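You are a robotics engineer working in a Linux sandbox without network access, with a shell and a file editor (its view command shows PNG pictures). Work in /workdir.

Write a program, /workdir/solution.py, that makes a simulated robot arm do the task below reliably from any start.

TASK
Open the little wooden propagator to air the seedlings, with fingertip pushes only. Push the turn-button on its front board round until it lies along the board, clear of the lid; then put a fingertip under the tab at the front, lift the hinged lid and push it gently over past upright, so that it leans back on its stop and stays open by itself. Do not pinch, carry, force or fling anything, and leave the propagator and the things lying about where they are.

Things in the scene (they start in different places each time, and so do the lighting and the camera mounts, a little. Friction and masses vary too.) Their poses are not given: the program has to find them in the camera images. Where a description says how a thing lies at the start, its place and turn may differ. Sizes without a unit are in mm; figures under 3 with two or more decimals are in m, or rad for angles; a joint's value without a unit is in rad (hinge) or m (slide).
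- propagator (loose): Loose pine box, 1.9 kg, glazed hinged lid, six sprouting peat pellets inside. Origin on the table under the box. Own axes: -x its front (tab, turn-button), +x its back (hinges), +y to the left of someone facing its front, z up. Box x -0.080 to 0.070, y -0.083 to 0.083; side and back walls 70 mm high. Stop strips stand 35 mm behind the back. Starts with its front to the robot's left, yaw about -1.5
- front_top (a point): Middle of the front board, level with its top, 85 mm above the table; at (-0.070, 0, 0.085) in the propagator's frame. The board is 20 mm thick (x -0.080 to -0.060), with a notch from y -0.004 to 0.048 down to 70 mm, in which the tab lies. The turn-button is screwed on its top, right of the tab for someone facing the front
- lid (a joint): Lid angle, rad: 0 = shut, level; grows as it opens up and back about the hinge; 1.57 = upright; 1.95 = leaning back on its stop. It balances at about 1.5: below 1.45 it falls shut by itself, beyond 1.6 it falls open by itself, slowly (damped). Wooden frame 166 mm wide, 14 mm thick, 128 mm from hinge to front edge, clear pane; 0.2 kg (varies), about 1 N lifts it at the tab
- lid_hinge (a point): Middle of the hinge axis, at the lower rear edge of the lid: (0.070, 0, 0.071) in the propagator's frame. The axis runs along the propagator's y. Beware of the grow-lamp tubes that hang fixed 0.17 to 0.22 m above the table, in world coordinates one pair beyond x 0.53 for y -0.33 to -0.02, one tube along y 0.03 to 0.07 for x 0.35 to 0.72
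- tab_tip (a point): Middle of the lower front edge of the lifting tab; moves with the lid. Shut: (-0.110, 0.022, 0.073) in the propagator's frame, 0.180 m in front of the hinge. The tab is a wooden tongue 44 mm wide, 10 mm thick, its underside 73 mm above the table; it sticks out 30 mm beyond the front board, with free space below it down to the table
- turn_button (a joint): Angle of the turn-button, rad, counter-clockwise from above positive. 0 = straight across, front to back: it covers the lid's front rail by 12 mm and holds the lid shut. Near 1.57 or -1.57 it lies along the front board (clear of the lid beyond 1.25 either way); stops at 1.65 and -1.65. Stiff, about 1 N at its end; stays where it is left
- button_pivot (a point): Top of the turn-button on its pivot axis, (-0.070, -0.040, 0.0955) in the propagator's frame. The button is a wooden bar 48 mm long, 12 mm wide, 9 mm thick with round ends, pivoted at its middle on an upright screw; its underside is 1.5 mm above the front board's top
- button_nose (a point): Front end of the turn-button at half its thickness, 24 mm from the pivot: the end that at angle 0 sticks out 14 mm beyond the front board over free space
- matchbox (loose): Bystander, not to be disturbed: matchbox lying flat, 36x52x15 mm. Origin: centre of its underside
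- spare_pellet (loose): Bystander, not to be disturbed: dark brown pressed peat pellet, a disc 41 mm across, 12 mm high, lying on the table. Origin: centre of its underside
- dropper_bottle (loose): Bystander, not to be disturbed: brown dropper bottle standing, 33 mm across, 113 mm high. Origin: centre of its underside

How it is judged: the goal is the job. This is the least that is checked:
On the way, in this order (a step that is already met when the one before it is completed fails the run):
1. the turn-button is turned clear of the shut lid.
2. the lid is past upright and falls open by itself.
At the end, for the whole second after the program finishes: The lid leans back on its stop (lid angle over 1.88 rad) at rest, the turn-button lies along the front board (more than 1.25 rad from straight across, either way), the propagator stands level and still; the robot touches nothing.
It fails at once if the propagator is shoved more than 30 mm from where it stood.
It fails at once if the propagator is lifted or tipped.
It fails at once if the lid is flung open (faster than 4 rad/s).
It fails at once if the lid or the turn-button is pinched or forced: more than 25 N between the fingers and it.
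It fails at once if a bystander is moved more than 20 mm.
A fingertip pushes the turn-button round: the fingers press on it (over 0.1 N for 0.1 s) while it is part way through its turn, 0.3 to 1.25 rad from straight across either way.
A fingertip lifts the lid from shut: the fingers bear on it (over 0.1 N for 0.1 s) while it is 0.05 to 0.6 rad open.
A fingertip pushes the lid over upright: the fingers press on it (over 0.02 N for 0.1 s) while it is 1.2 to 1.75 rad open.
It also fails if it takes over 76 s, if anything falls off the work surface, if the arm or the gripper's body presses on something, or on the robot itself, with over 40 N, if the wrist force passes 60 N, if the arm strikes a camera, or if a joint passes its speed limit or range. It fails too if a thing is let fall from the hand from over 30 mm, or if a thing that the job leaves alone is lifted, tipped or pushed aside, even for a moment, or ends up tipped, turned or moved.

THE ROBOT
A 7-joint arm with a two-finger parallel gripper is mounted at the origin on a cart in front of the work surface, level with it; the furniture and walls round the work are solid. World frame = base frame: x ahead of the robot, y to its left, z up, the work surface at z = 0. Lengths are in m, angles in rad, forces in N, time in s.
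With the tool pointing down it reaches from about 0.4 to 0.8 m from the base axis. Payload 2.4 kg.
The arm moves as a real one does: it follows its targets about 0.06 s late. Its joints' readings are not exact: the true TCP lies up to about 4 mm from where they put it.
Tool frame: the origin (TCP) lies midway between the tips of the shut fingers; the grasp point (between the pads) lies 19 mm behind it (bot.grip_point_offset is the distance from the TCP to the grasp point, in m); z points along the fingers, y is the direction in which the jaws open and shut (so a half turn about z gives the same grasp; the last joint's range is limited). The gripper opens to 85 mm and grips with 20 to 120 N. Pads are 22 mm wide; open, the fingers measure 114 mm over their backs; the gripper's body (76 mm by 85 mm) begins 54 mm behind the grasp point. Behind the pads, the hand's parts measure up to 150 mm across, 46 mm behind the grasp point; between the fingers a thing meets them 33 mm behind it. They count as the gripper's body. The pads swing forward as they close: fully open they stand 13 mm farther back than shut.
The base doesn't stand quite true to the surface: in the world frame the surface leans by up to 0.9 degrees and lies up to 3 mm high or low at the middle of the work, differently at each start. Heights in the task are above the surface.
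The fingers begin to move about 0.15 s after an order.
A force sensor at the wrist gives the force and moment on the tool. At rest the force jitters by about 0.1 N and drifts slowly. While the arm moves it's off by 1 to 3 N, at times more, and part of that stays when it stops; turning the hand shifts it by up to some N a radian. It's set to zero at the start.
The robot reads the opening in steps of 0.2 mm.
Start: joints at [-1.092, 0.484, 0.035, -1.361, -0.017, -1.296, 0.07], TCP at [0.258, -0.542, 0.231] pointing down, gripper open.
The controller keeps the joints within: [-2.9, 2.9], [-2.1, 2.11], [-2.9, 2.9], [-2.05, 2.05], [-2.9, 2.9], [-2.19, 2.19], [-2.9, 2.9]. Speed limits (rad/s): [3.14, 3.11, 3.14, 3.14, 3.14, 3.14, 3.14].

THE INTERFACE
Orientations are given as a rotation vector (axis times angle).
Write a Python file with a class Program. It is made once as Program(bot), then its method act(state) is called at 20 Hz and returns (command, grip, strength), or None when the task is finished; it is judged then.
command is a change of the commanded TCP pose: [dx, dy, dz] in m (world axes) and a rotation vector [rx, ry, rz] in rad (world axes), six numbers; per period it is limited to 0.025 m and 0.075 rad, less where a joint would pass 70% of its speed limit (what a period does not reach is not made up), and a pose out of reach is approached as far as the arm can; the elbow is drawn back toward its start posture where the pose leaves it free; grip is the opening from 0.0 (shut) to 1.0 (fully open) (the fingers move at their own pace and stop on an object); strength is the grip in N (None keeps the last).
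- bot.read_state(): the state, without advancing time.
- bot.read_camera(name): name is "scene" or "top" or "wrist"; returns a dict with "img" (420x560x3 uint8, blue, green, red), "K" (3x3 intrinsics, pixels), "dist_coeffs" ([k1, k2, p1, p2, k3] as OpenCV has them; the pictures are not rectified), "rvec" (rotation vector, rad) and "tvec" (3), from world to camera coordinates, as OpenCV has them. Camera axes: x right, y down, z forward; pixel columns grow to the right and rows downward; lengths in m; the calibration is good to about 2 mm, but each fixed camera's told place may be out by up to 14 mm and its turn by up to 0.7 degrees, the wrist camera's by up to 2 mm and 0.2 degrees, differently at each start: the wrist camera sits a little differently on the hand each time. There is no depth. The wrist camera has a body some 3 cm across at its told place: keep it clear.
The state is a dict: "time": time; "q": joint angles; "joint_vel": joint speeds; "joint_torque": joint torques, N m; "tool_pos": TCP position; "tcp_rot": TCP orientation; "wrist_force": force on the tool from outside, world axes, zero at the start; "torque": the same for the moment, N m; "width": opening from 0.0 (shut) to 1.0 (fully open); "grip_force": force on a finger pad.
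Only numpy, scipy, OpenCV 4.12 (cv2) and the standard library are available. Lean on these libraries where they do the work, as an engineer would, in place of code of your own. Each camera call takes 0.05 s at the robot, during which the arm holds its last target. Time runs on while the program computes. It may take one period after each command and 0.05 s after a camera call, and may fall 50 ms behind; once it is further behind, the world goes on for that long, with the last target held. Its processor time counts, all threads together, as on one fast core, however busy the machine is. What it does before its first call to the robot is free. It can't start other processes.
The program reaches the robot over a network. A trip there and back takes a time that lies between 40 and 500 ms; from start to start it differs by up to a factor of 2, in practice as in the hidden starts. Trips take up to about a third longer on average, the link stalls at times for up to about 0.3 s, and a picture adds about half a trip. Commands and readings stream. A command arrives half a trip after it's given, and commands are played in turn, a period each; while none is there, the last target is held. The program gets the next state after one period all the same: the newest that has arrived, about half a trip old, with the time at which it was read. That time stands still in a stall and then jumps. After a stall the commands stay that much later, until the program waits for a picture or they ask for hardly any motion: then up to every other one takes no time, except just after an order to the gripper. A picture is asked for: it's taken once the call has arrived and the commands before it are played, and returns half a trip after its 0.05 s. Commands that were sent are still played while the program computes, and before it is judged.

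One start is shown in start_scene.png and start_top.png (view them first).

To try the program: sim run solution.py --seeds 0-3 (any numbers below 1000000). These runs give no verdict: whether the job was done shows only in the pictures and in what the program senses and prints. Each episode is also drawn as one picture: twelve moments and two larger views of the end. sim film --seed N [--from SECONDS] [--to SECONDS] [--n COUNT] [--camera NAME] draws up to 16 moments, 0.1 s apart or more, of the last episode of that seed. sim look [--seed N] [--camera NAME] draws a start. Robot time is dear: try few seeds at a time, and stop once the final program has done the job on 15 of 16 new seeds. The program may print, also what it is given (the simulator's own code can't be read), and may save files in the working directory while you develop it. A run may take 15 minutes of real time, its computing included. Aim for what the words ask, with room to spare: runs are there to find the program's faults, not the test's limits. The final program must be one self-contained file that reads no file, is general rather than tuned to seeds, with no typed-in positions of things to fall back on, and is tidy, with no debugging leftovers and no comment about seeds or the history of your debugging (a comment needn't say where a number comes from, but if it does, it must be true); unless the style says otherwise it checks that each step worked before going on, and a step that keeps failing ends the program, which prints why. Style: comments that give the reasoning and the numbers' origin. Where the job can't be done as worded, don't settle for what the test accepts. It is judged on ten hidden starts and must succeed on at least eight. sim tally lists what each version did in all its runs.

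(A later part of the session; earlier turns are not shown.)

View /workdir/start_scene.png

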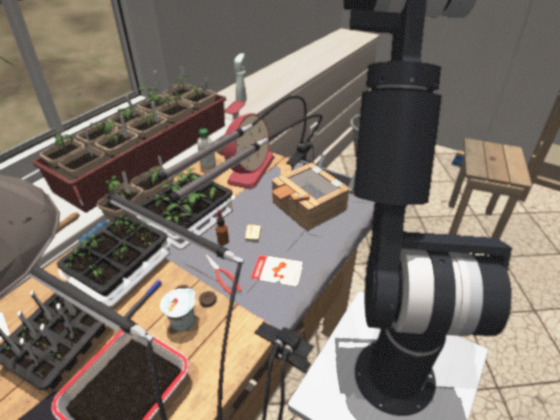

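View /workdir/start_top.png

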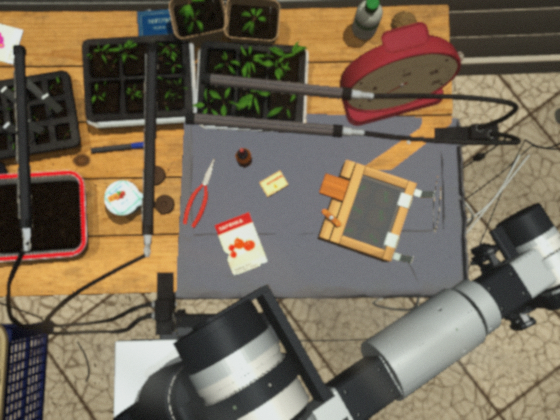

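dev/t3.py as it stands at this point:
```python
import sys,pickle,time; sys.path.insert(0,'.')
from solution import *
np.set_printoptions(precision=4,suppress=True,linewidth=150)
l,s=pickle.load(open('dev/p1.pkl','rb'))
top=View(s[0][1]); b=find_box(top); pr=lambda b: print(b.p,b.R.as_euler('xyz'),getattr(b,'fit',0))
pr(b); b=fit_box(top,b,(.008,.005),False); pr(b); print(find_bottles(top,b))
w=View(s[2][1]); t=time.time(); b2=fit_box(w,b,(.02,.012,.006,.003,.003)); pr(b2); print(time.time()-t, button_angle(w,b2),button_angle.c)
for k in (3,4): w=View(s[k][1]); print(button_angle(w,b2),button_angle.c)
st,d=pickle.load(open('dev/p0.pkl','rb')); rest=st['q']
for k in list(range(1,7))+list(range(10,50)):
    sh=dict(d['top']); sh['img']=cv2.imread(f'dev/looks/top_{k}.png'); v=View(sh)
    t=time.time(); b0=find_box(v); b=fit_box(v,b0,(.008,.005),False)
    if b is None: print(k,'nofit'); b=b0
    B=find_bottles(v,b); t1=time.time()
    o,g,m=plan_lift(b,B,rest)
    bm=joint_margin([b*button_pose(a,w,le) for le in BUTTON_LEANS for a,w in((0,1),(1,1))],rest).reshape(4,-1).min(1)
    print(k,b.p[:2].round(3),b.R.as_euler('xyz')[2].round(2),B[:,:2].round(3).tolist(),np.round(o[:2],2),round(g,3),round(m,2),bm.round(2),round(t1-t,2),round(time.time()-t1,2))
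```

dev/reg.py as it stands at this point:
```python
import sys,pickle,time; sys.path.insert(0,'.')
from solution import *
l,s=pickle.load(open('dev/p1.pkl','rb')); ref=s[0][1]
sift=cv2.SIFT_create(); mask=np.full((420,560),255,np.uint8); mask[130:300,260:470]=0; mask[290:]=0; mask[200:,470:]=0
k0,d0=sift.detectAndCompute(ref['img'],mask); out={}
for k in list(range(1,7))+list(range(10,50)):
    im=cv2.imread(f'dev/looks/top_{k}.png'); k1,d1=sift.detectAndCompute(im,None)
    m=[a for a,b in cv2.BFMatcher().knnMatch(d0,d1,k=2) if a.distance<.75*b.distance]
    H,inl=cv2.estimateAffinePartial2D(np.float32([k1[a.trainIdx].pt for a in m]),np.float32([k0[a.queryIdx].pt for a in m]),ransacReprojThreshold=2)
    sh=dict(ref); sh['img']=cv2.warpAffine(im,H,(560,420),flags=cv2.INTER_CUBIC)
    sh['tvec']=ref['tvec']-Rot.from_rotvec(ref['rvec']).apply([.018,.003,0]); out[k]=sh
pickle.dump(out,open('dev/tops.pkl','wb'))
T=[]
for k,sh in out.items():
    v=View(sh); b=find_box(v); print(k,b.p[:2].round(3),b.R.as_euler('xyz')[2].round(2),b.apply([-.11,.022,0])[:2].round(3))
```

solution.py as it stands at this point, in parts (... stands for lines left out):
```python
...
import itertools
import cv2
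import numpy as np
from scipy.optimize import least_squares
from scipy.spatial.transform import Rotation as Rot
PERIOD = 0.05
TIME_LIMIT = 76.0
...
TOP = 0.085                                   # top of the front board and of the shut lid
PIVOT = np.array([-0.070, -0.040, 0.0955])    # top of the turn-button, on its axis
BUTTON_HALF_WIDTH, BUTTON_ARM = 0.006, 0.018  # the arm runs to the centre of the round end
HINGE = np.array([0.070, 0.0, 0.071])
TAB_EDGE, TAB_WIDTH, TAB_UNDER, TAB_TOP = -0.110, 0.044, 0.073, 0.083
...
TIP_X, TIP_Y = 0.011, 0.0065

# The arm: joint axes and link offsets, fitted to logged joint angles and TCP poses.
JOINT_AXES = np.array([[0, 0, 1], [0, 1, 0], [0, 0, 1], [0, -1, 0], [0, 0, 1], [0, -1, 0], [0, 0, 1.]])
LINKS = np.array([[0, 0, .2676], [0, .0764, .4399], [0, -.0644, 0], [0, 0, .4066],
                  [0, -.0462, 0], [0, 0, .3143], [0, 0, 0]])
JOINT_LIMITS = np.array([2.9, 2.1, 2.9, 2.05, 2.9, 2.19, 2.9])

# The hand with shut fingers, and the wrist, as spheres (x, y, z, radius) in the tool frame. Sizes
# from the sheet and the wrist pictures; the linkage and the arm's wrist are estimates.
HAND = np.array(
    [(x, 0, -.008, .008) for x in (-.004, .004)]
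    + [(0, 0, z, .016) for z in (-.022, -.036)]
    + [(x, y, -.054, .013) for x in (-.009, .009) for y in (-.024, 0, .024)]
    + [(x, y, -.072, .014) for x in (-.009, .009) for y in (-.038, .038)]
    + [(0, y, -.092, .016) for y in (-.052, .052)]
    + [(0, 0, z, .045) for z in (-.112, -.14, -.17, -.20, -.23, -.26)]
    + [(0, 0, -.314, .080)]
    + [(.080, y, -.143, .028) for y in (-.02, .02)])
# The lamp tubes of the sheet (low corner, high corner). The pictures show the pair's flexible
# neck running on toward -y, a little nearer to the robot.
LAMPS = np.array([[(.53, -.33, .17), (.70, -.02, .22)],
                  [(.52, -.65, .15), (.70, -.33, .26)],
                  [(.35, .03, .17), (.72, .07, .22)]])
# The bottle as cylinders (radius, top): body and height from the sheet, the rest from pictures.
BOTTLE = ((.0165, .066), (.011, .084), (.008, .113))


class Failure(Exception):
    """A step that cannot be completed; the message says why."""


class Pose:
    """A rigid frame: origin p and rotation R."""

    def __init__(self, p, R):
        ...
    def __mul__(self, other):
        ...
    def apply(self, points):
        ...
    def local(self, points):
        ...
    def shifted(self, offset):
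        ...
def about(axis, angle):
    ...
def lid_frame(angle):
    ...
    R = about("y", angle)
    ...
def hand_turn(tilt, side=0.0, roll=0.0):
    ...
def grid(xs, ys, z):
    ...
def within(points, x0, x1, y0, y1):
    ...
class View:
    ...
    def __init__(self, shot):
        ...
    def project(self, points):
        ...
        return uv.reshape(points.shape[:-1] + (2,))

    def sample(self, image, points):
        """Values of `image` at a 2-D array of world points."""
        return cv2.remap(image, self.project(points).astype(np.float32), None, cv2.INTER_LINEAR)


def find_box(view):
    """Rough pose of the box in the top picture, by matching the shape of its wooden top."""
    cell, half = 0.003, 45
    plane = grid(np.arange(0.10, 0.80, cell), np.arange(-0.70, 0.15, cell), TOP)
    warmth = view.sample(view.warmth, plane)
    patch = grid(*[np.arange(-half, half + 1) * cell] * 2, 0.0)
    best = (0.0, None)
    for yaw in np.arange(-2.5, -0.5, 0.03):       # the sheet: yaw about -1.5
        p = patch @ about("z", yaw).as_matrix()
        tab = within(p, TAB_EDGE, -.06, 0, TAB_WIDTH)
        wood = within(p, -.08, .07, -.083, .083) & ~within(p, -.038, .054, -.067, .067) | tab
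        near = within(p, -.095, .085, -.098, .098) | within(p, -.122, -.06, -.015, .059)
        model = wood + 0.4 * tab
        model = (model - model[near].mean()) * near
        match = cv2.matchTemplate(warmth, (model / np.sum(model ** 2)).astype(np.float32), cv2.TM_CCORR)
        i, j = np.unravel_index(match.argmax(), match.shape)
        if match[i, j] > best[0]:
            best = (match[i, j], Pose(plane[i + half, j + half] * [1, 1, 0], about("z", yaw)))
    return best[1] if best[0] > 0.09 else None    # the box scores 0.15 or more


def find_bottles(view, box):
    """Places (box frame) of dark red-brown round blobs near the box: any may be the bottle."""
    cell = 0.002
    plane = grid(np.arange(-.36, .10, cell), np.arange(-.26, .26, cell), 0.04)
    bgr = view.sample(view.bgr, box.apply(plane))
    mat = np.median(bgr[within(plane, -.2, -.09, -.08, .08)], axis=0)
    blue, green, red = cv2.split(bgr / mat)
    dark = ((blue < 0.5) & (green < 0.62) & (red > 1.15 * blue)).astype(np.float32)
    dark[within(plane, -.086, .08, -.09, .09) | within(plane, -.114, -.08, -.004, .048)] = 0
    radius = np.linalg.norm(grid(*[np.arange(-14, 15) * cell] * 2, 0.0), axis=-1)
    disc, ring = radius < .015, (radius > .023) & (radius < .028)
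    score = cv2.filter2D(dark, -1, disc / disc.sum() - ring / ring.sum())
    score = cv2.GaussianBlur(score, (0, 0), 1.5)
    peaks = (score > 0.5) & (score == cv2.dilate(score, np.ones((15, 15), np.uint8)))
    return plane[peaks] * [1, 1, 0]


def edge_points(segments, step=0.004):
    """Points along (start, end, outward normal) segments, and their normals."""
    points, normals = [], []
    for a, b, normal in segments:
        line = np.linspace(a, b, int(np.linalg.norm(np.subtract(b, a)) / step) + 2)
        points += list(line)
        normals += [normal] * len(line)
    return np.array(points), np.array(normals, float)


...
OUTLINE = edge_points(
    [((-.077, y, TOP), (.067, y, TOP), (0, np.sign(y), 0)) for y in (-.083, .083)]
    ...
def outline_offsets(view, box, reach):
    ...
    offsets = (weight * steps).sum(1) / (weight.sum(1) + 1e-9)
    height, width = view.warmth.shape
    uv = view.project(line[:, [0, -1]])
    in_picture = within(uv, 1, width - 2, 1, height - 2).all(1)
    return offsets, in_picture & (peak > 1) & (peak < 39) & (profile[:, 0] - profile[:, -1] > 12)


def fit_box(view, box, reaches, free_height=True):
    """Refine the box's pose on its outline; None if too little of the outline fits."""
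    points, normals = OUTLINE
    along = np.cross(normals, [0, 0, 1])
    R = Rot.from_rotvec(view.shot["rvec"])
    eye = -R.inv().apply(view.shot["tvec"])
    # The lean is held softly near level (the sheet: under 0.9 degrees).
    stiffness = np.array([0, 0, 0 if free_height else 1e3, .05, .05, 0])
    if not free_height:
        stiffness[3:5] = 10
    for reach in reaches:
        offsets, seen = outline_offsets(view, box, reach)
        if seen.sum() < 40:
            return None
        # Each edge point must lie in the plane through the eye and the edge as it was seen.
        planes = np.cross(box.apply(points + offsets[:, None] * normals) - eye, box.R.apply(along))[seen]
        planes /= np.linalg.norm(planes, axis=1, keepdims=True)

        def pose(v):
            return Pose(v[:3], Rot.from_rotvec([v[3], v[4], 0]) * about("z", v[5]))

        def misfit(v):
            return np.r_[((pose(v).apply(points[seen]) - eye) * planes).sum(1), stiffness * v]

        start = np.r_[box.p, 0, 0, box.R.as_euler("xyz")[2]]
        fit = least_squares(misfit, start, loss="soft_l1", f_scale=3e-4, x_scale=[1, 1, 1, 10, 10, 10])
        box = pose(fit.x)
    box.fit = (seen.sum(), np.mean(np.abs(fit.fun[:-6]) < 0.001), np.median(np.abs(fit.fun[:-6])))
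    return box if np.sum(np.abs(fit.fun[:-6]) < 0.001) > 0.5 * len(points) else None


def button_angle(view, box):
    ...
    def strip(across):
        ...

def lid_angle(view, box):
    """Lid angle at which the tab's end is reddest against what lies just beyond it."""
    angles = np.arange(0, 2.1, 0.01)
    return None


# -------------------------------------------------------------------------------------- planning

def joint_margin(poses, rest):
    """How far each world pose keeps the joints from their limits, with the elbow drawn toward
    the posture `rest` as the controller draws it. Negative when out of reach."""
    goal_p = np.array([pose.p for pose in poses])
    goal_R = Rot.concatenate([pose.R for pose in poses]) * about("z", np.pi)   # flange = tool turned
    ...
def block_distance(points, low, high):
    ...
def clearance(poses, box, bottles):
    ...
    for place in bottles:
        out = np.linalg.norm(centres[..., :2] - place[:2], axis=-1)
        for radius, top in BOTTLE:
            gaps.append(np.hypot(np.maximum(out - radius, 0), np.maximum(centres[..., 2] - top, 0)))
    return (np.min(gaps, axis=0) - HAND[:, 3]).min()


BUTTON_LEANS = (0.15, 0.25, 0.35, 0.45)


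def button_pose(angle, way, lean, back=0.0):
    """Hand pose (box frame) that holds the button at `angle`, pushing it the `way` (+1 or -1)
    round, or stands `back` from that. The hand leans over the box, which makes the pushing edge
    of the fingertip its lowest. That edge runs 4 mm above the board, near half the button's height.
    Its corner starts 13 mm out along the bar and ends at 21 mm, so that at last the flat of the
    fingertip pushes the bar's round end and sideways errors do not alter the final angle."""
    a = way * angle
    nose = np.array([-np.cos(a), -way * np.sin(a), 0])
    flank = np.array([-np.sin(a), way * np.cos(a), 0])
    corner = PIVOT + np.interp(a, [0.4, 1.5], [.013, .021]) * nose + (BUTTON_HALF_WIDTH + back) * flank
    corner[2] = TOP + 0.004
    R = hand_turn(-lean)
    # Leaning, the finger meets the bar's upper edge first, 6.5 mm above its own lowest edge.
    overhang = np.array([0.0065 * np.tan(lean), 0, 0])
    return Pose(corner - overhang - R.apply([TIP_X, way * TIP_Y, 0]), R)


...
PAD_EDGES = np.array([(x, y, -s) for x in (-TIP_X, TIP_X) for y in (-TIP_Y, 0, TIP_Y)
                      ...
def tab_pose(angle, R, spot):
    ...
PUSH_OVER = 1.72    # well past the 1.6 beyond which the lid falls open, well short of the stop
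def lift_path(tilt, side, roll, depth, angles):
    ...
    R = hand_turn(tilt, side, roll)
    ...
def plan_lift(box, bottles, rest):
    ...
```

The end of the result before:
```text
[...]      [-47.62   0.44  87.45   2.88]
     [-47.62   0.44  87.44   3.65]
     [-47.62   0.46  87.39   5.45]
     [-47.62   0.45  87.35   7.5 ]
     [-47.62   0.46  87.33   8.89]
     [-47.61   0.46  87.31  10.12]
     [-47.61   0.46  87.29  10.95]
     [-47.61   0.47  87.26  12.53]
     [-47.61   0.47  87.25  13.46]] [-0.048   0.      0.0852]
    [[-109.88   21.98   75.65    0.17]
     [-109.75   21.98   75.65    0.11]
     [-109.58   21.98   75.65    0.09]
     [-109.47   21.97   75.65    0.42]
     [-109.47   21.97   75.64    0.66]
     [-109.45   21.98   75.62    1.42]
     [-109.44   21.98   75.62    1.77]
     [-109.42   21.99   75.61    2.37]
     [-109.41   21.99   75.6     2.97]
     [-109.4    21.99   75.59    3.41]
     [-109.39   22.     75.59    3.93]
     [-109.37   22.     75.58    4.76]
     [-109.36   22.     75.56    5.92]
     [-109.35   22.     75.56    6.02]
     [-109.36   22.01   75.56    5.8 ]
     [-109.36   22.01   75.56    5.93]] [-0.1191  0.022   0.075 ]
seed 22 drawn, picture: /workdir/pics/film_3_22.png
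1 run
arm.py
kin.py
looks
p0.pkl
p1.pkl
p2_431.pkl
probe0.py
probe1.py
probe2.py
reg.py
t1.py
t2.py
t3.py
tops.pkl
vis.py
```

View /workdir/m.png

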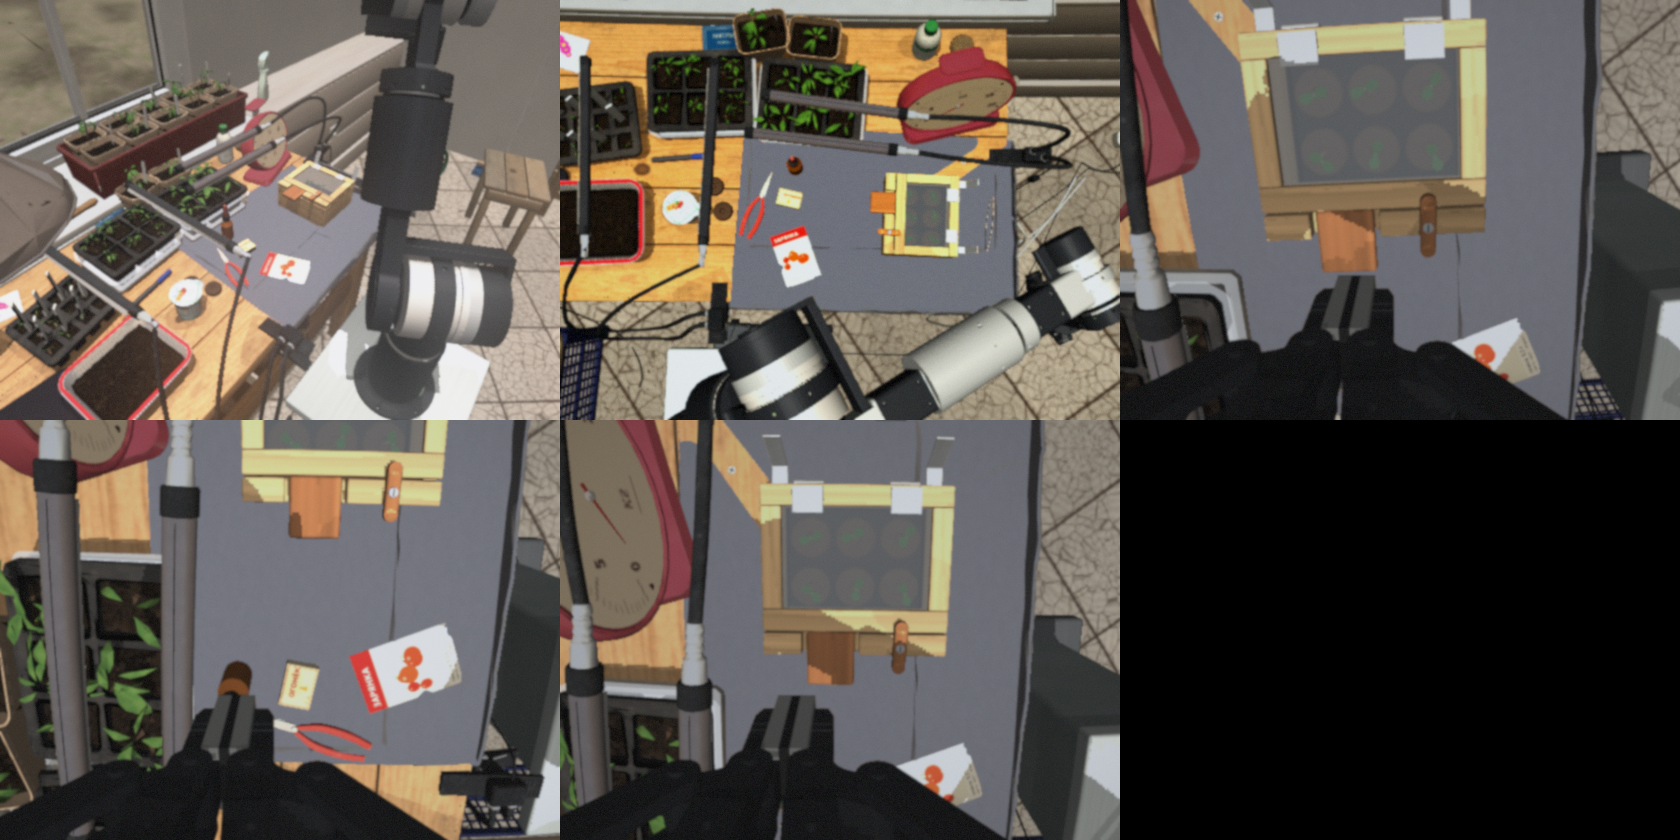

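```bash
cd /workdir; cat > dev/t4.py <<'E'
import sys,pickle,time,glob; sys.path.insert(0,'.')
from solution import *
np.set_printoptions(precision=4,suppress=True,linewidth=170)
s1=pickle.load(open('dev/p1.pkl','rb'))[1]; s2=pickle.load(open('dev/p2_431.pkl','rb'))
for s,ids in ((s1,(2,3,4)),(s2,(2,4,3))):
    V=[View(s[i][1]) for i in ids]; b0=fit_box(V[0],find_box(V[0]),(.008,.004,.003,.003))
    print(s[2][1]['K'].ravel(),s[2][1]['dist_coeffs'])
    for v in V:
        b=fit_box(v,b0,(.004,.003,.003))
        if b: print(b.apply([-.07,0,.085]),b.p,b.R.as_euler('xyz'),b.fit)
        off,seen=outline_offsets(v,b0,.003); print(np.where(seen,off*1000,np.nan).round(1)[::3])
def ray(sh,uv):
    n=cv2.undistortPoints(np.float64([[uv]]),sh['K'],sh['dist_coeffs'])[0,0]; R=Rot.from_rotvec(sh['rvec']).inv()
    d=R.apply([*n,1]); return -R.apply(sh['tvec']),d/np.linalg.norm(d)
def tri(rs):
    A=sum(np.eye(3)-np.outer(d,d) for o,d in rs); return np.linalg.solve(A,sum((np.eye(3)-np.outer(d,d))@o for o,d in rs))
c=tri([ray(s2[2][1],(37,325)),ray(s2[3][1],(180,80)),ray(s2[4][1],(134,277))]); print('collar',c)
print('collar2',tri([ray(s2[3][1],(56,55)),ray(s2[4][1],(24,260))]))
def onz(sh,uv,z): o,d=ray(sh,uv); return o+d*(z-o[2])/d[2]
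for uv in ((196,100),(161,100),(194,330),(162,330)): print('tube',onz(s2[3][1],uv,c[2]))
print('tube end top/scene',tri([ray(s2[1][1],(187,133)),ray(s2[0][1],(181,187))]),'collar',tri([ray(s2[1][1],(331,148)),ray(s2[0][1],(259,138))]))
for z in (c[2],c[2]+.03): print('neck',[onz(s2[4][1],uv,z) for uv in ((137,200),(142,100),(146,5))],[onz(s2[2][1],uv,z) for uv in ((20,220),(8,120),(0,50))])
E
python3 dev/t4.py
```

```text
[432.82     0.     285.7363   0.     432.82   209.9432   0.       0.       1.    ] [-0.0946  0.      0.      0.      0.    ]
[ 0.4212 -0.2689  0.0785] [ 0.4068 -0.3381 -0.0059] [ 0.0019 -0.0082 -1.7785] (np.int64(128), np.float64(0.9921875), np.float64(8.971503543079781e-05))
[ 0.1 -0.   0.3  0.1 -0.   0.1  0.1 -0.1  0.   0.1 -0.1 -0.3 -0.1  0.2 -0.1  0.3 -0.1  0.2  0.1 -0.   0.1  0.1 -0.4 -0.2 -0.2  nan  0.   0.1  0.1 -0.1 -0.   0.  -0.
  0.  -0.   0.5  0.3  0.3  0.2 -0.  -1.  -0.3 -0.1 -0.3]
[ 0.4222 -0.2692  0.0786] [ 0.4078 -0.3386 -0.0057] [ 0.0029 -0.0103 -1.7791] (np.int64(86), np.float64(1.0), np.float64(0.00010270849374472563))
[-1.  -0.9 -0.9 -1.  -0.9 -1.1 -1.  -1.  -1.1  nan  nan  nan  nan  1.2  1.   1.2  0.9  1.2  1.2  1.2  1.1  0.8  0.9  nan  nan  nan  nan  nan  nan  nan  nan  nan  nan
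  nan -0.1  0.3  0.1  0.2 -0.   0.2 -0.6 -0.6 -1.  -0.4]
[ 0.4219 -0.2692  0.0782] [ 0.4061 -0.3385 -0.0059] [-0.0096 -0.0128 -1.7835] (np.int64(123), np.float64(0.975609756097561), np.float64(0.00013343252745173784))
[-0.4 -0.4 -0.4 -0.3 -0.3 -0.2 -0.2 -0.2 -0.2 -0.1 -0.1 -0.2 -0.1  0.2  0.2  0.2 -0.3 -0.   0.1 -0.2 -0.2 -0.4  nan -0.3 -0.5 -0.6  0.6  0.6  0.5  0.5  0.4  0.4  0.4
  0.4  0.2  1.3  0.2  0.6 -0.1 -0.4  nan  nan -1.  -1. ]
[432.82     0.     285.7363   0.     432.82   209.9432   0.       0.       1.    ] [-0.0946  0.      0.      0.      0.    ]
[ 0.4332 -0.2985  0.0797] [ 0.4318 -0.3703 -0.0038] [-0.0056 -0.0213 -1.5833] (np.int64(124), np.float64(1.0), np.float64(0.0001364988670127104))
[-0.4  0.1 -0.1  0.2  0.1  0.  -0.1  0.2  0.2  0.1 -0.1 -0.4  0.   0.3 -0.1  0.3 -0.2  0.  -0.2 -0.2 -0.1  0.1 -0.  -0.1  nan  nan  0.2 -0.1  0.1  0.1  0.  -0.  -0.3
  nan -0.1  0.1  0.5  0.2  0.2  0.  -0.1 -0.5 -0.1 -0.5]
[ 0.4326 -0.2995  0.0798] [ 0.4311 -0.3711 -0.0038] [-0.0069 -0.0195 -1.5824] (np.int64(121), np.float64(0.9917355371900827), np.float64(0.0001645130104961784))
[ 0.8  0.9  0.5  0.5  0.7  0.7  0.9  0.9  0.7  0.3  0.2  0.1  0.2 -0.2 -0.6 -0.1 -0.7 -0.9 -0.4 -0.8 -0.4 -0.7 -0.4  nan  nan  nan  1.   0.7  1.1  1.1  0.9  0.9  0.6
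  nan -0.7 -0.9 -0.9 -1.  -0.9 -0.6 -1.2 -0.9 -1.5 -1.5]
[-1.  -0.8 -0.8 -0.9 -1.2 -1.1  nan  nan  nan  nan  nan  nan  nan  1.8  1.7  1.9  1.5  2.   nan  nan  nan  nan  nan  nan  nan  nan  nan  nan  nan  nan  nan  nan  nan
  nan -1.  -0.9 -0.8 -0.9 -0.8 -1.2 -1.7 -1.7 -1.5 -1.6]
collar [ 0.5397 -0.2936  0.199 ]
collar2 [ 0.6055 -0.3097  0.2126]
tube [ 0.533  -0.2835  0.199 ]
tube [ 0.5535 -0.2837  0.199 ]
tube [ 0.5444 -0.1299  0.199 ]
tube [ 0.5667 -0.1296  0.199 ]
tube end top/scene [ 0.5762 -0.019   0.1757] collar [ 0.5523 -0.2922  0.1925]
neck [array([ 0.5333, -0.345 ,  0.199 ]), array([ 0.5263, -0.4057,  0.199 ]), array([ 0.5214, -0.4599,  0.199 ])] [array([ 0.5317, -0.3493,  0.199 ]), array([ 0.526 , -0.3957,  0.199 ]), array([ 0.5231, -0.4253,  0.199 ])]
neck [array([ 0.5227, -0.3509,  0.229 ]), array([ 0.5165, -0.4046,  0.229 ]), array([ 0.5122, -0.4526,  0.229 ])] [array([ 0.5107, -0.3587,  0.229 ]), array([ 0.506 , -0.3975,  0.229 ]), array([ 0.5036, -0.4223,  0.229 ])]
```

```bash
cd /workdir; python3 - <<'E'
s=open('solution.py').read()
head=s[:s.index('# The hand with shut fingers, and the wrist')]
mid=s[s.index('class Failure'):s.index('def find_box')]
body='''# The hand with shut fingers, and the wrist, as spheres (x, y, z, radius) in the tool frame. Sizes
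# from the sheet and the wrist pictures; the linkage and the arm's wrist are estimates.
HAND = np.array(
    [(x, 0, -.007, .008) for x in (-.004, .004)]
    + [(0, 0, z, .016) for z in (-.022, -.036)]
    + [(x, y, -.054, .012) for x in (-.009, .009) for y in (-.024, 0, .024)]
    + [(x, y, -.070, .012) for x in (-.007, .007) for y in (-.038, .038)]
    + [(0, y, -.090, .015) for y in (-.051, .051)]
    + [(.026 * np.cos(a), .030 * np.sin(a), -.086, .014) for a in np.arange(12) * np.pi / 6]
    + [(0, 0, z, .044) for z in (-.115, -.14, -.165, -.19, -.215, -.24, -.265)]
    + [(0, 0, -.314, .080)]
    + [(.080, y, -.143, .028) for y in (-.02, .02)])
# The lamp tubes of the sheet (low corner, high corner). The pictures show the pair's flexible
# neck running on toward -y, a little nearer to the robot.
LAMPS = np.array([[(.53, -.33, .17), (.70, -.02, .22)],
                  [(.515, -.65, .17), (.70, -.36, .23)],
                  [(.35, .03, .17), (.72, .07, .22)]])
# The bottle as cylinders (radius, top): body and height from the sheet, the rest from pictures.
BOTTLE = ((.0165, .066), (.011, .084), (.008, .113))


'''
vision='''def find_box(view):
    """Rough pose of the box from above, by matching the shape of its wooden top; None if absent."""
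    cell, half = 0.003, 45
    plane = grid(np.arange(0.10, 0.80, cell), np.arange(-0.70, 0.15, cell), TOP)
    warmth = view.sample(view.warmth, plane)
    patch = grid(*[np.arange(-half, half + 1) * cell] * 2, 0.0)
    best = (0.09, None)                           # the box scores 0.15 or more
    for yaw in np.arange(-2.5, -0.5, 0.03):       # the sheet: yaw about -1.5
        p = patch @ about("z", yaw).as_matrix()
        tab = within(p, TAB_EDGE, -.06, 0, TAB_WIDTH)
        wood = within(p, -.08, .07, -.083, .083) & ~within(p, -.038, .054, -.067, .067) | tab
        near = within(p, -.095, .085, -.098, .098) | within(p, -.122, -.06, -.015, .059)
        model = wood + 0.4 * tab
        model = (model - model[near].mean()) * near
        match = cv2.matchTemplate(warmth, (model / np.sum(model ** 2)).astype(np.float32), cv2.TM_CCORR)
        i, j = np.unravel_index(match.argmax(), match.shape)
        if match[i, j] > best[0]:
            best = (match[i, j], Pose(plane[i + half, j + half] * [1, 1, 0], about("z", yaw)))
    return best[1]


def find_bottles(view, box):
    """Places (box frame) of dark brown round blobs on the mat before the box: any of them may be
    the bottle, the one bystander tall enough to meet the hand. Measured against the box in the
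    same picture, which cancels most of the top camera's error."""
    cell = 0.002
    plane = grid(np.arange(-.32, .04, cell), np.arange(-.22, .22, cell), 0.04)
    bgr = view.sample(view.bgr, box.apply(plane))
    mat = np.median(bgr[within(plane, -.2, -.09, -.08, .08)], axis=0)
    blue, green, red = cv2.split(bgr / mat)
    dark = (blue < 0.55) & (green < 0.65) & (red > 1.25 * green)
    dark &= ~within(plane, -.086, .08, -.09, .09) & ~within(plane, -.114, -.08, -.004, .048)
    radius = np.linalg.norm(grid(*[np.arange(-14, 15) * cell] * 2, 0.0), axis=-1)
    disc, ring = radius < .016, (radius > .023) & (radius < .028)
    score = cv2.filter2D(dark.astype(np.float32), -1, disc / disc.sum() - ring / ring.sum())
    score = cv2.GaussianBlur(score, (0, 0), 1.5)
    peaks = (score > 0.4) & (score == cv2.dilate(score, np.ones((15, 15), np.uint8)))
    find_bottles.s = score[peaks]
    return plane[peaks] * [1, 1, 0]


'''+s[s.index('def edge_points'):s.index('def fit_box')]+'''def fit_box(view, box):
    """The box's pose refined on its outline in a wrist picture; None if the outline does not fit."""
    points, normals = OUTLINE
    along = np.cross(normals, [0, 0, 1])
    eye = -Rot.from_rotvec(view.shot["rvec"]).inv().apply(view.shot["tvec"])

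    def pose(v):
        return Pose(v[:3], Rot.from_rotvec([v[3], v[4], 0]) * about("z", v[5]))

    def misfit(v, points, planes):
        # The last two terms hold the box softly near level (the sheet: within 0.9 degrees).
        return np.r_[((pose(v).apply(points) - eye) * planes).sum(1), 0.05 * v[3:5]]

    for reach in (.008, .004, .003, .003):
        offsets, seen = outline_offsets(view, box, reach)
        if seen.mean() < 0.4:
            return None
        # Each edge point must lie in the plane through the eye and the edge as it was seen.
        planes = np.cross(box.apply(points + offsets[:, None] * normals) - eye, box.R.apply(along))
        planes /= np.linalg.norm(planes, axis=1, keepdims=True)
        fit = least_squares(misfit, np.r_[box.p, 0, 0, box.R.as_euler("xyz")[2]], loss="soft_l1",
                            f_scale=3e-4, x_scale=[1, 1, 1, 10, 10, 10], args=(points[seen], planes[seen]))
        box = pose(fit.x)
    box.fit = (int(seen.sum()), int(np.sum(np.abs(fit.fun[:-2]) < 0.001)))
    return box if np.sum(np.abs(fit.fun[:-2]) < 0.001) > 0.6 * len(points) else None


def button_angle(view, box):
    """Angle, within a quarter turn of zero, at which a bar through the pivot is reddest against
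    its flanks; None if there is no such bar."""
    angles = np.arange(-np.pi / 2, np.pi / 2, 0.01)
    turns = about("z", angles[:, None]).as_matrix()
    lengths = np.r_[-.019:-.0079:.001, .008:.0191:.001]     # skips the screw head

    def strips(across):
        bar = grid(lengths, across, 0.0).reshape(-1, 3)
        return view.sample(view.redness, box.apply(PIVOT + bar @ turns.transpose(0, 2, 1))).mean(1)

    contrast = strips([-.0048, -.0035, .0035, .0048]) - strips([-.0085, -.0072, .0072, .0085])
    button_angle.c = contrast.max()
    return angles[contrast.argmax()] if contrast.max() > 0.02 else None


def lid_angle(view, box):
    """Lid angle at which the tab's silhouette is reddest against its surroundings; None if the
    tab is not in the picture."""
    corners = np.array(list(itertools.product((TAB_EDGE, -.06), (0, TAB_WIDTH), (TAB_UNDER, TAB_TOP))))
    best = (0.03, None)
    for angle in np.arange(0, 2.1, 0.01):
        hull = cv2.convexHull(view.project(box.apply(lid_frame(angle).apply(corners))).round().astype(np.int32))
        if not within(hull, 5, view.redness.shape[1] - 5, 5, view.redness.shape[0] - 5).all():
            continue
        x, y, w, h = np.add(cv2.boundingRect(hull), [-5, -5, 10, 10])
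        tab = cv2.fillConvexPoly(np.zeros((h, w), np.uint8), hull - [x, y], 1)
        redness, rim = view.redness[y:y + h, x:x + w], np.ones((9, 9), np.uint8)
        contrast = redness[tab > cv2.erode(tab, rim)].mean() - redness[cv2.dilate(tab, rim) > tab].mean()
        if contrast > best[0]:
            best = (contrast, angle)
    lid_angle.c = best[0]
    return best[1]


'''
plan=s[s.index('# -------------------------------------------------------------------------------------- planning'):s.index('BUTTON_LEANS =')]
rest='''def room(path, box, bottles, margin):
    """One figure for a path's distance from obstacles and joint limits; 1 is ample."""
    return min(clearance(path, box, bottles) / 0.02, (margin + 0.01) / 0.10, 1.0)


def button_pose(turn, way, lean, height, back=0.0):
    """Hand pose (box frame) that holds the button at the angle way * turn, or stands `back` from it.

    The hand leans over the box, which makes the fingertip's pushing edge its lowest; that edge
    runs `height` above the board. Its corner starts 13 mm out along the bar and ends at 21 mm, so
    that at last the fingertip's flat meets the bar's round end and sideways errors do not matter.
    """
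    nose = np.array([-np.cos(turn), -way * np.sin(turn), 0])
    flank = np.array([-np.sin(turn), way * np.cos(turn), 0])
    corner = PIVOT + np.interp(turn, [0.4, 1.5], [.013, .021]) * nose + (BUTTON_HALF_WIDTH + back) * flank
    corner[2] = TOP + height
    corner[0] -= (PIVOT[2] - corner[2]) * np.tan(lean)     # leaning, it meets the bar's upper edge
    R = hand_turn(-lean)
    return Pose(corner - R.apply([TIP_X, way * TIP_Y, 0]), R)


def plan_button(box, way, rest):
    """The least lean that keeps the button well within the elbow's reach."""
    leans = (0.15, 0.25, 0.35, 0.45)
    margins = joint_margin([box * button_pose(0, way, lean, 0, 0.008) for lean in leans], rest)
    return leans[int(np.argmax(np.minimum(margins, 0.1)))]


# Points along the narrow sides of the shut pads, and along the backs of the fingers, which the
# wrist pictures show to be 25 mm thick from 12 mm behind the tip.
PADS = np.array([(x, y, -s) for x in (-TIP_X, TIP_X) for y in np.linspace(-TIP_Y, TIP_Y, 5)
                 for s in np.arange(0, .045, .001)])
FINGERS = np.vstack([PADS, [(x, y, -s) for x in (-.009, .009) for y in (-.0125, .0125)
                            for s in np.arange(.012, .045, .001)]])
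PUSH_OVER = 1.72    # well past the 1.6 beyond which the lid falls open, well short of the stop


class Lift:
    """One way to lift the lid; its poses are in the box frame.

    The finger slopes, so that its tip reaches in under the tab, to `spot` on the shut tab, and
    the tab rests on its upper flank. As the lid rises the tab slides down that flank to the tip,
    the way in which friction helps and cannot wedge. Higher up, clear of bottle and lamp, the
    hand turns to face the lid and the tip moves to the middle of the tab.
    """

    def __init__(self, tilt, side, roll, spot):
        self.turn, self.spot = np.array([tilt, side, roll]), np.array(spot)

    def touching(self, angle, gap=0.0):
        """The pose at which the finger just bears on the tab, were the tab `gap` larger all round,
        and the point of the finger that does so."""
        blend = np.interp(angle, [0.5, 1.2], [0, 1])
        R = hand_turn(*self.turn + blend * ([0.65, 0.45 * self.turn[1], 0] - self.turn))
        spot = self.spot + blend * ([TAB_EDGE + 0.018, TAB_WIDTH / 2] - self.spot)
        lid = lid_frame(angle)
        to_lid = (lid.R.inv() * R).as_matrix()
        tcp = np.array([*spot - TIP_X * to_lid[:2, 0], 0])       # the tip's upper edge at the spot
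        points = FINGERS @ to_lid.T + tcp
        heights = np.where(within(points, TAB_EDGE - gap, 0, -gap, TAB_WIDTH + gap), points[:, 2], -1)
        tcp[2] = TAB_UNDER - heights.max()
        return Pose(lid.apply(tcp), R), FINGERS[heights.argmax()]

    def arc(self, angles):
        return [self.touching(angle)[0] for angle in angles]

    def entry(self):
        """From above the box, along the finger, to 4.5 mm clear of the tab with the tip under it."""
        below = self.touching(0, gap=0.0045)[0]
        axis = below.R.apply([0, 0, -1])
        return [below.shifted(axis * (z - below.p[2]) / axis[2]) for z in np.linspace(0.125, below.p[2], 5)]

    def is_sound(self):
        """The tab rests near the tip, soon on the pad itself, and the finger clears the board."""
        pose, contact = self.touching(0)
        points = pose.apply(FINGERS)
        return (contact[2] > -0.028 and abs(self.touching(0.4)[1][1]) <= TIP_Y
                and points[points[:, 2] < PIVOT[2], 0].max() < -0.087)


def all_lifts():
    """Sound lifts under the tab's front edge, corners and side edges, with a cost for straying
    from a plain one from the front."""
    lifts = []
    for tilt, side, roll, y in itertools.product((.42, .5, .6, .7), np.linspace(-1.5, 1.5, 13),
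                                                 (-.5, -.25, 0, .25, .5), (-1, 0, 1)):
        if y * side >= 0:
            depth = 0.010
            lift = Lift(tilt, side, roll, (TAB_EDGE + depth, TAB_WIDTH / 2 + y * (TAB_WIDTH / 2 - depth)))
            if lift.is_sound():
                lift.cost = 0.5 * (0.7 - tilt) + 0.08 * abs(side) + 0.1 * abs(roll) + 0.02 * abs(y)
                lift.samples = lift.entry() + lift.arc([.1, .2, .3, .4, .55, .7, .9, 1.2, PUSH_OVER])
                lifts.append(lift)
    return lifts


def plan_lift(lifts, box, bottles, rest):
    """The lift with the most room to the lamps, the bottle and the joint limits."""
    gaps = np.array([clearance(lift.samples, box, bottles) for lift in lifts])
    margins = joint_margin([box * lift.samples[i] for lift in lifts for i in (0, 4, 9, 12)], rest)
    margins = margins.reshape(len(lifts), -1).min(1)
    room = np.minimum(np.minimum(gaps / 0.02, margins / 0.10), 1)
    best = int(np.argmax(room * (1 - np.array([lift.cost for lift in lifts]))))
    return lifts[best], gaps[best], margins[best]
'''
rest=rest[rest.index('def button_pose'):]
open('solution.py','w').write(head+body+mid+vision+plan+rest)
E
cat > dev/t3.py <<'E'
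import sys,pickle,time; sys.path.insert(0,'.')
from solution import *
np.set_printoptions(precision=4,suppress=True,linewidth=150)
st,d=pickle.load(open('dev/p0.pkl','rb')); rest=st['q']
t=time.time(); L=all_lifts(); print(len(L),time.time()-t)
for k,sh in pickle.load(open('dev/tops.pkl','rb')).items():
    v=View(sh); b=find_box(v); B=find_bottles(v,b); t1=time.time()
    o,g,m=plan_lift(L,b,B,rest)
    print(k,b.p[:2].round(3),b.R.as_euler('xyz')[2].round(2),B[:,:2].round(3).tolist(),find_bottles.s.round(2),o.turn.round(2),o.spot[1].round(3),'gap',round(g,3),'q',round(m,2),plan_button(b,1,rest),round(time.time()-t1,2))
E
python3 dev/t3.py
```

```text
214 1.0224790573120117
1 [ 0.409 -0.295] -1.66 [[-0.182, -0.032], [-0.126, 0.088], [-0.102, 0.218], [0.038, 0.198]] [0.47 0.86 0.41 0.59] [ 0.5   0.   -0.25] 0.022 gap 0.009 q 0.05 0.15 0.81
2 [ 0.433 -0.373] -1.66 [[-0.286, 0.078], [-0.26, -0.062], [-0.204, 0.194], [-0.13, 0.188], [-0.038, 0.168], [0.038, 0.184]] [0.83 0.44 0.55 0.81 0.56 0.51] [ 0.42 -0.25  0.25] 0.01 gap 0.017 q 0.06 0.15 0.87
3 [ 0.418 -0.367] -1.21 [[-0.248, 0.068], [-0.22, 0.202], [0.038, 0.19]] [0.48 0.69 0.46] [0.6 0.5 0.5] 0.034 gap 0.024 q 0.06 0.15 0.48
4 [ 0.43  -0.331] -1.3 [[-0.222, 0.026], [-0.208, 0.172], [-0.09, 0.218]] [0.41 0.84 0.4 ] [ 0.6   0.5  -0.25] 0.022 gap 0.015 q 0.08 0.15 0.41
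5 [ 0.379 -0.382] -1.6 [[-0.28, 0.156], [-0.036, 0.218]] [0.87 0.68] [ 0.6   0.25 -0.25] 0.034 gap 0.02 q 0.11 0.15 0.45
6 [ 0.373 -0.367] -1.33 [[-0.196, 0.218]] [0.87] [ 0.6   0.75 -0.5 ] 0.034 gap 0.02 q 0.1 0.15 0.38
10 [ 0.382 -0.319] -1.9 [[-0.24, 0.052], [-0.202, -0.058], [-0.04, 0.218]] [0.82 0.44 0.86] [ 0.5  -0.25  0.5 ] 0.022 gap 0.016 q 0.08 0.15 0.41
11 [ 0.406 -0.337] -1.81 [[-0.216, -0.066], [-0.204, 0.196], [-0.154, 0.054], [-0.124, 0.204], [-0.036, 0.194], [0.014, 0.218]] [0.45 0.48 0.84 0.67 0.49 0.5 ] [ 0.6  -0.25 -0.25] 0.01 gap 0.002 q 0.01 0.15 0.47
12 [ 0.379 -0.352] -1.54 [[-0.32, 0.072], [-0.242, 0.024], [-0.238, 0.156], [0.01, 0.218]] [0.41 0.43 0.82 0.67] [ 0.5  0.5 -0.5] 0.022 gap 0.027 q 0.11 0.15 0.45
13 [ 0.433 -0.397] -1.54 [[-0.292, -0.03], [-0.046, 0.17], [0.038, 0.176]] [0.43 0.66 0.49] [0.42 0.   0.  ] 0.01 gap 0.025 q 0.09 0.15 0.41
14 [ 0.439 -0.364] -1.21 [[-0.294, 0.048], [-0.286, 0.0], [-0.202, 0.158], [0.038, 0.168]] [0.7  0.58 0.87 0.72] [ 0.7   0.5  -0.25] 0.034 gap 0.012 q 0.07 0.15 0.42
15 [ 0.454 -0.397] -1.99 [[-0.278, -0.04], [-0.27, 0.158], [-0.156, 0.184], [-0.144, 0.218], [-0.11, 0.118], [-0.048, 0.152], [0.016, 0.218]] [0.74 0.46 0.67 0.46 0.67 0.44 0.53] [ 0.6  -1.    0.25] 0.01 gap -0.005 q -0.04 0.15 0.48
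16 [ 0.445 -0.337] -1.3 [[-0.2, 0.12]] [0.85] [ 0.42  0.25 -0.25] 0.034 gap 0.013 q 0.07 0.15 0.38
17 [ 0.445 -0.376] -1.21 [[-0.236, 0.194], [0.03, 0.158]] [0.86 0.54] [ 0.7   0.5  -0.25] 0.022 gap 0.006 q 0.06 0.15 0.38
18 [ 0.382 -0.373] -1.48 [[-0.274, 0.186], [-0.26, 0.036], [0.002, 0.218]] [0.83 0.48 0.72] [ 0.6   0.5  -0.25] 0.022 gap 0.022 q 0.1 0.15 0.4
19 [ 0.454 -0.367] -1.99 [[-0.32, 0.218], [-0.248, -0.058], [-0.244, 0.102], [-0.21, -0.158], [-0.126, 0.196], [-0.078, 0.132], [-0.004, 0.176], [0.038, 0.208]] [0.63 0.81 0.44 0.42 0.66 0.65 0.47 0.44] [ 0.5  -1.25  0.  ] 0.01 gap -0.009 q -0.06 0.15 0.48
20 [ 0.421 -0.346] -1.63 [[-0.32, -0.008], [-0.242, 0.066], [-0.234, -0.042], [-0.006, 0.18]] [0.4  0.85 0.46 0.71] [0.42 0.   0.  ] 0.01 gap 0.022 q 0.08 0.15 0.42
21 [ 0.403 -0.391] -1.57 [[-0.306, 0.132], [-0.044, 0.198]] [0.6  0.52] [ 0.42  0.25 -0.25] 0.022 gap 0.021 q 0.14 0.15 0.4
22 [ 0.43  -0.364] -1.6 [[-0.268, 0.098], [-0.252, -0.04], [-0.184, 0.218], [-0.02, 0.176]] [0.87 0.4  0.6  0.68] [0.42 0.   0.  ] 0.01 gap 0.019 q 0.1 0.15 0.44
23 [ 0.409 -0.382] -2.02 [[-0.278, 0.128], [-0.238, -0.132], [-0.2, -0.008], [-0.164, 0.218], [-0.108, 0.164], [-0.036, 0.218]] [0.46 0.5  0.84 0.72 0.6  0.59] [ 0.42 -0.5   0.5 ] 0.01 gap 0.003 q 0.15 0.15 0.46
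24 [ 0.442 -0.37 ] -1.84 [[-0.23, 0.144], [-0.216, 0.202], [-0.148, -0.068], [-0.098, 0.218], [-0.064, 0.15], [0.01, 0.178], [0.038, 0.19]] [0.58 0.41 0.69 0.91 0.65 0.48 0.47] [ 0.5 -0.5  0. ] 0.01 gap -0.001 q 0.04 0.15 0.47
25 [ 0.439 -0.37 ] -1.48 [[-0.272, 0.09], [-0.262, -0.022], [-0.008, 0.168]] [0.75 0.48 0.62] [0.42 0.   0.  ] 0.022 gap 0.016 q 0.08 0.15 0.44
26 [ 0.475 -0.406] -1.54 [[-0.302, 0.072], [-0.296, -0.072], [-0.066, 0.218], [-0.05, 0.132], [0.038, 0.138]] [0.64 0.43 0.76 0.67 0.45] [ 0.42 -1.5   0.  ] 0.01 gap 0.014 q 0.07 0.15 0.46
27 [ 0.409 -0.397] -1.6 [[-0.302, 0.124], [-0.286, -0.022], [-0.054, 0.192]] [0.69 0.43 0.64] [0.42 0.   0.  ] 0.022 gap 0.028 q 0.1 0.15 0.4
28 [ 0.442 -0.367] -1.48 [[-0.272, 0.116], [-0.258, -0.024], [-0.002, 0.166]] [0.84 0.44 0.63] [0.42 0.   0.  ] 0.022 gap 0.013 q 0.08 0.15 0.4
29 [ 0.415 -0.307] -1.72 [[-0.22, 0.076], [-0.192, -0.05], [-0.154, 0.218], [0.014, 0.194]] [0.88 0.45 0.62 0.61] [ 0.5   0.   -0.25] 0.01 gap 0.013 q 0.08 0.15 0.41
30 [ 0.436 -0.388] -1.75 [[-0.266, -0.092], [-0.152, -0.062], [-0.07, 0.16], [0.038, 0.194]] [0.43 0.8  0.64 0.49] [ 0.5  -0.25 -0.25] 0.01 gap 0.003 q 0.09 0.15 0.41
31 [ 0.46  -0.358] -1.3 [[-0.254, 0.0], [-0.216, 0.124], [0.038, 0.138], [0.038, 0.218]] [0.42 0.87 0.53 0.63] [0.42 0.   0.  ] 0.034 gap 0.002 q 0.03 0.15 0.44
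32 [ 0.379 -0.373] -1.48 [[-0.26, 0.038], [-0.24, 0.156], [0.004, 0.218]] [0.41 0.8  0.66] [ 0.6   0.5  -0.25] 0.022 gap 0.024 q 0.1 0.15 0.39
33 [ 0.46  -0.331] -1.81 [[-0.23, -0.006], [-0.198, -0.116], [-0.184, 0.146], [-0.052, 0.218], [-0.016, 0.146]] [0.83 0.4  0.46 0.9  0.69] [ 0.7 -0.5  0. ] 0.01 gap -0.009 q -0.05 0.15 0.44
34 [ 0.427 -0.262] -1.48 [[-0.32, 0.092], [-0.312, 0.046], [-0.154, 0.112]] [0.83 0.71 0.74] [0.5  0.25 0.  ] 0.022 gap 0.009 q 0.08 0.15 0.4
35 [ 0.394 -0.388] -1.54 [[-0.258, 0.132], [-0.036, 0.214], [0.018, 0.218]] [0.74 0.5  0.49] [0.5  0.25 0.  ] 0.022 gap 0.03 q 0.09 0.15 0.4
36 [ 0.469 -0.391] -1.45 [[-0.2, 0.02], [-0.182, 0.2], [-0.034, 0.218], [-0.028, 0.144]] [0.79 0.51 0.73 0.66] [ 0.42 -1.5   0.  ] 0.01 gap 0.012 q 0.05 0.15 0.4
37 [ 0.424 -0.361] -1.75 [[-0.286, 0.06], [-0.24, -0.074], [-0.21, 0.186], [-0.046, 0.178], [0.038, 0.198]] [0.84 0.43 0.59 0.66 0.45] [ 0.42 -0.25  0.25] 0.01 gap 0.014 q 0.09 0.15 0.42
38 [ 0.433 -0.346] -1.24 [[-0.168, 0.168]] [0.8] [ 0.5   0.5  -0.25] 0.034 gap 0.017 q 0.08 0.15 0.48
39 [ 0.379 -0.388] -1.45 [[-0.274, 0.048], [-0.214, 0.082], [-0.002, 0.218]] [0.42 0.86 0.47] [ 0.42  0.5  -0.5 ] 0.034 gap 0.02 q 0.11 0.15 0.56
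40 [ 0.427 -0.34 ] -1.78 [[-0.256, 0.054], [-0.218, -0.08], [-0.196, 0.184], [-0.028, 0.178], [0.038, 0.194]] [0.81 0.42 0.52 0.64 0.49] [ 0.6  -0.25  0.  ] 0.01 gap 0.01 q 0.05 0.15 0.43
41 [ 0.364 -0.385] -1.24 [[-0.25, 0.118]] [0.45] [0.5  1.   0.25] 0.034 gap 0.031 q 0.13 0.15 0.36
42 [ 0.379 -0.37 ] -1.51 [[-0.236, 0.152], [0.0, 0.218]] [0.76 0.56] [ 0.6  0.5 -0.5] 0.022 gap 0.022 q 0.11 0.15 0.37
43 [ 0.442 -0.355] -1.09 [[-0.274, 0.026], [-0.236, 0.072], [-0.176, 0.19]] [0.41 0.42 0.89] [0.5 0.5 0. ] 0.034 gap 0.003 q 0.02 0.15 0.4
44 [ 0.427 -0.352] -1.54 [[-0.242, -0.026], [-0.174, 0.008], [-0.138, 0.218], [0.002, 0.18]] [0.46 0.88 0.42 0.64] [0.42 0.   0.  ] 0.034 gap -0.008 q 0.11 0.15 0.41
45 [ 0.406 -0.397] -1.75 [[-0.28, -0.064], [-0.17, 0.196], [-0.084, 0.188], [-0.052, 0.194], [0.004, 0.218]] [0.47 0.68 0.62 0.54 0.56] [ 0.42 -0.25  0.25] 0.022 gap 0.02 q 0.1 0.15 0.45
46 [ 0.424 -0.379] -1.27 [[-0.32, 0.046], [-0.278, 0.002], [-0.24, 0.19], [0.026, 0.182]] [0.49 0.45 0.89 0.57] [ 0.5   0.5  -0.25] 0.034 gap 0.02 q 0.1 0.15 0.43
47 [ 0.43  -0.397] -1.6 [[-0.308, 0.1], [-0.286, -0.046], [-0.216, 0.218], [-0.052, 0.174], [0.038, 0.184]] [0.62 0.44 0.59 0.66 0.49] [0.5 0.  0. ] 0.01 gap 0.018 q 0.1 0.15 0.44
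48 [ 0.436 -0.331] -1.48 [[-0.224, -0.022], [-0.212, 0.1], [-0.124, 0.218], [0.038, 0.164]] [0.44 0.88 0.48 0.58] [0.42 0.   0.  ] 0.022 gap 0.019 q 0.05 0.15 0.43
49 [ 0.445 -0.373] -1.54 [[-0.298, -0.056], [-0.286, 0.104], [-0.266, -0.046], [-0.262, -0.094], [-0.02, 0.162]] [0.48 0.8  0.6  0.51 0.66] [0.5 0.  0. ] 0.01 gap 0.013 q 0.08 0.15 0.43
```

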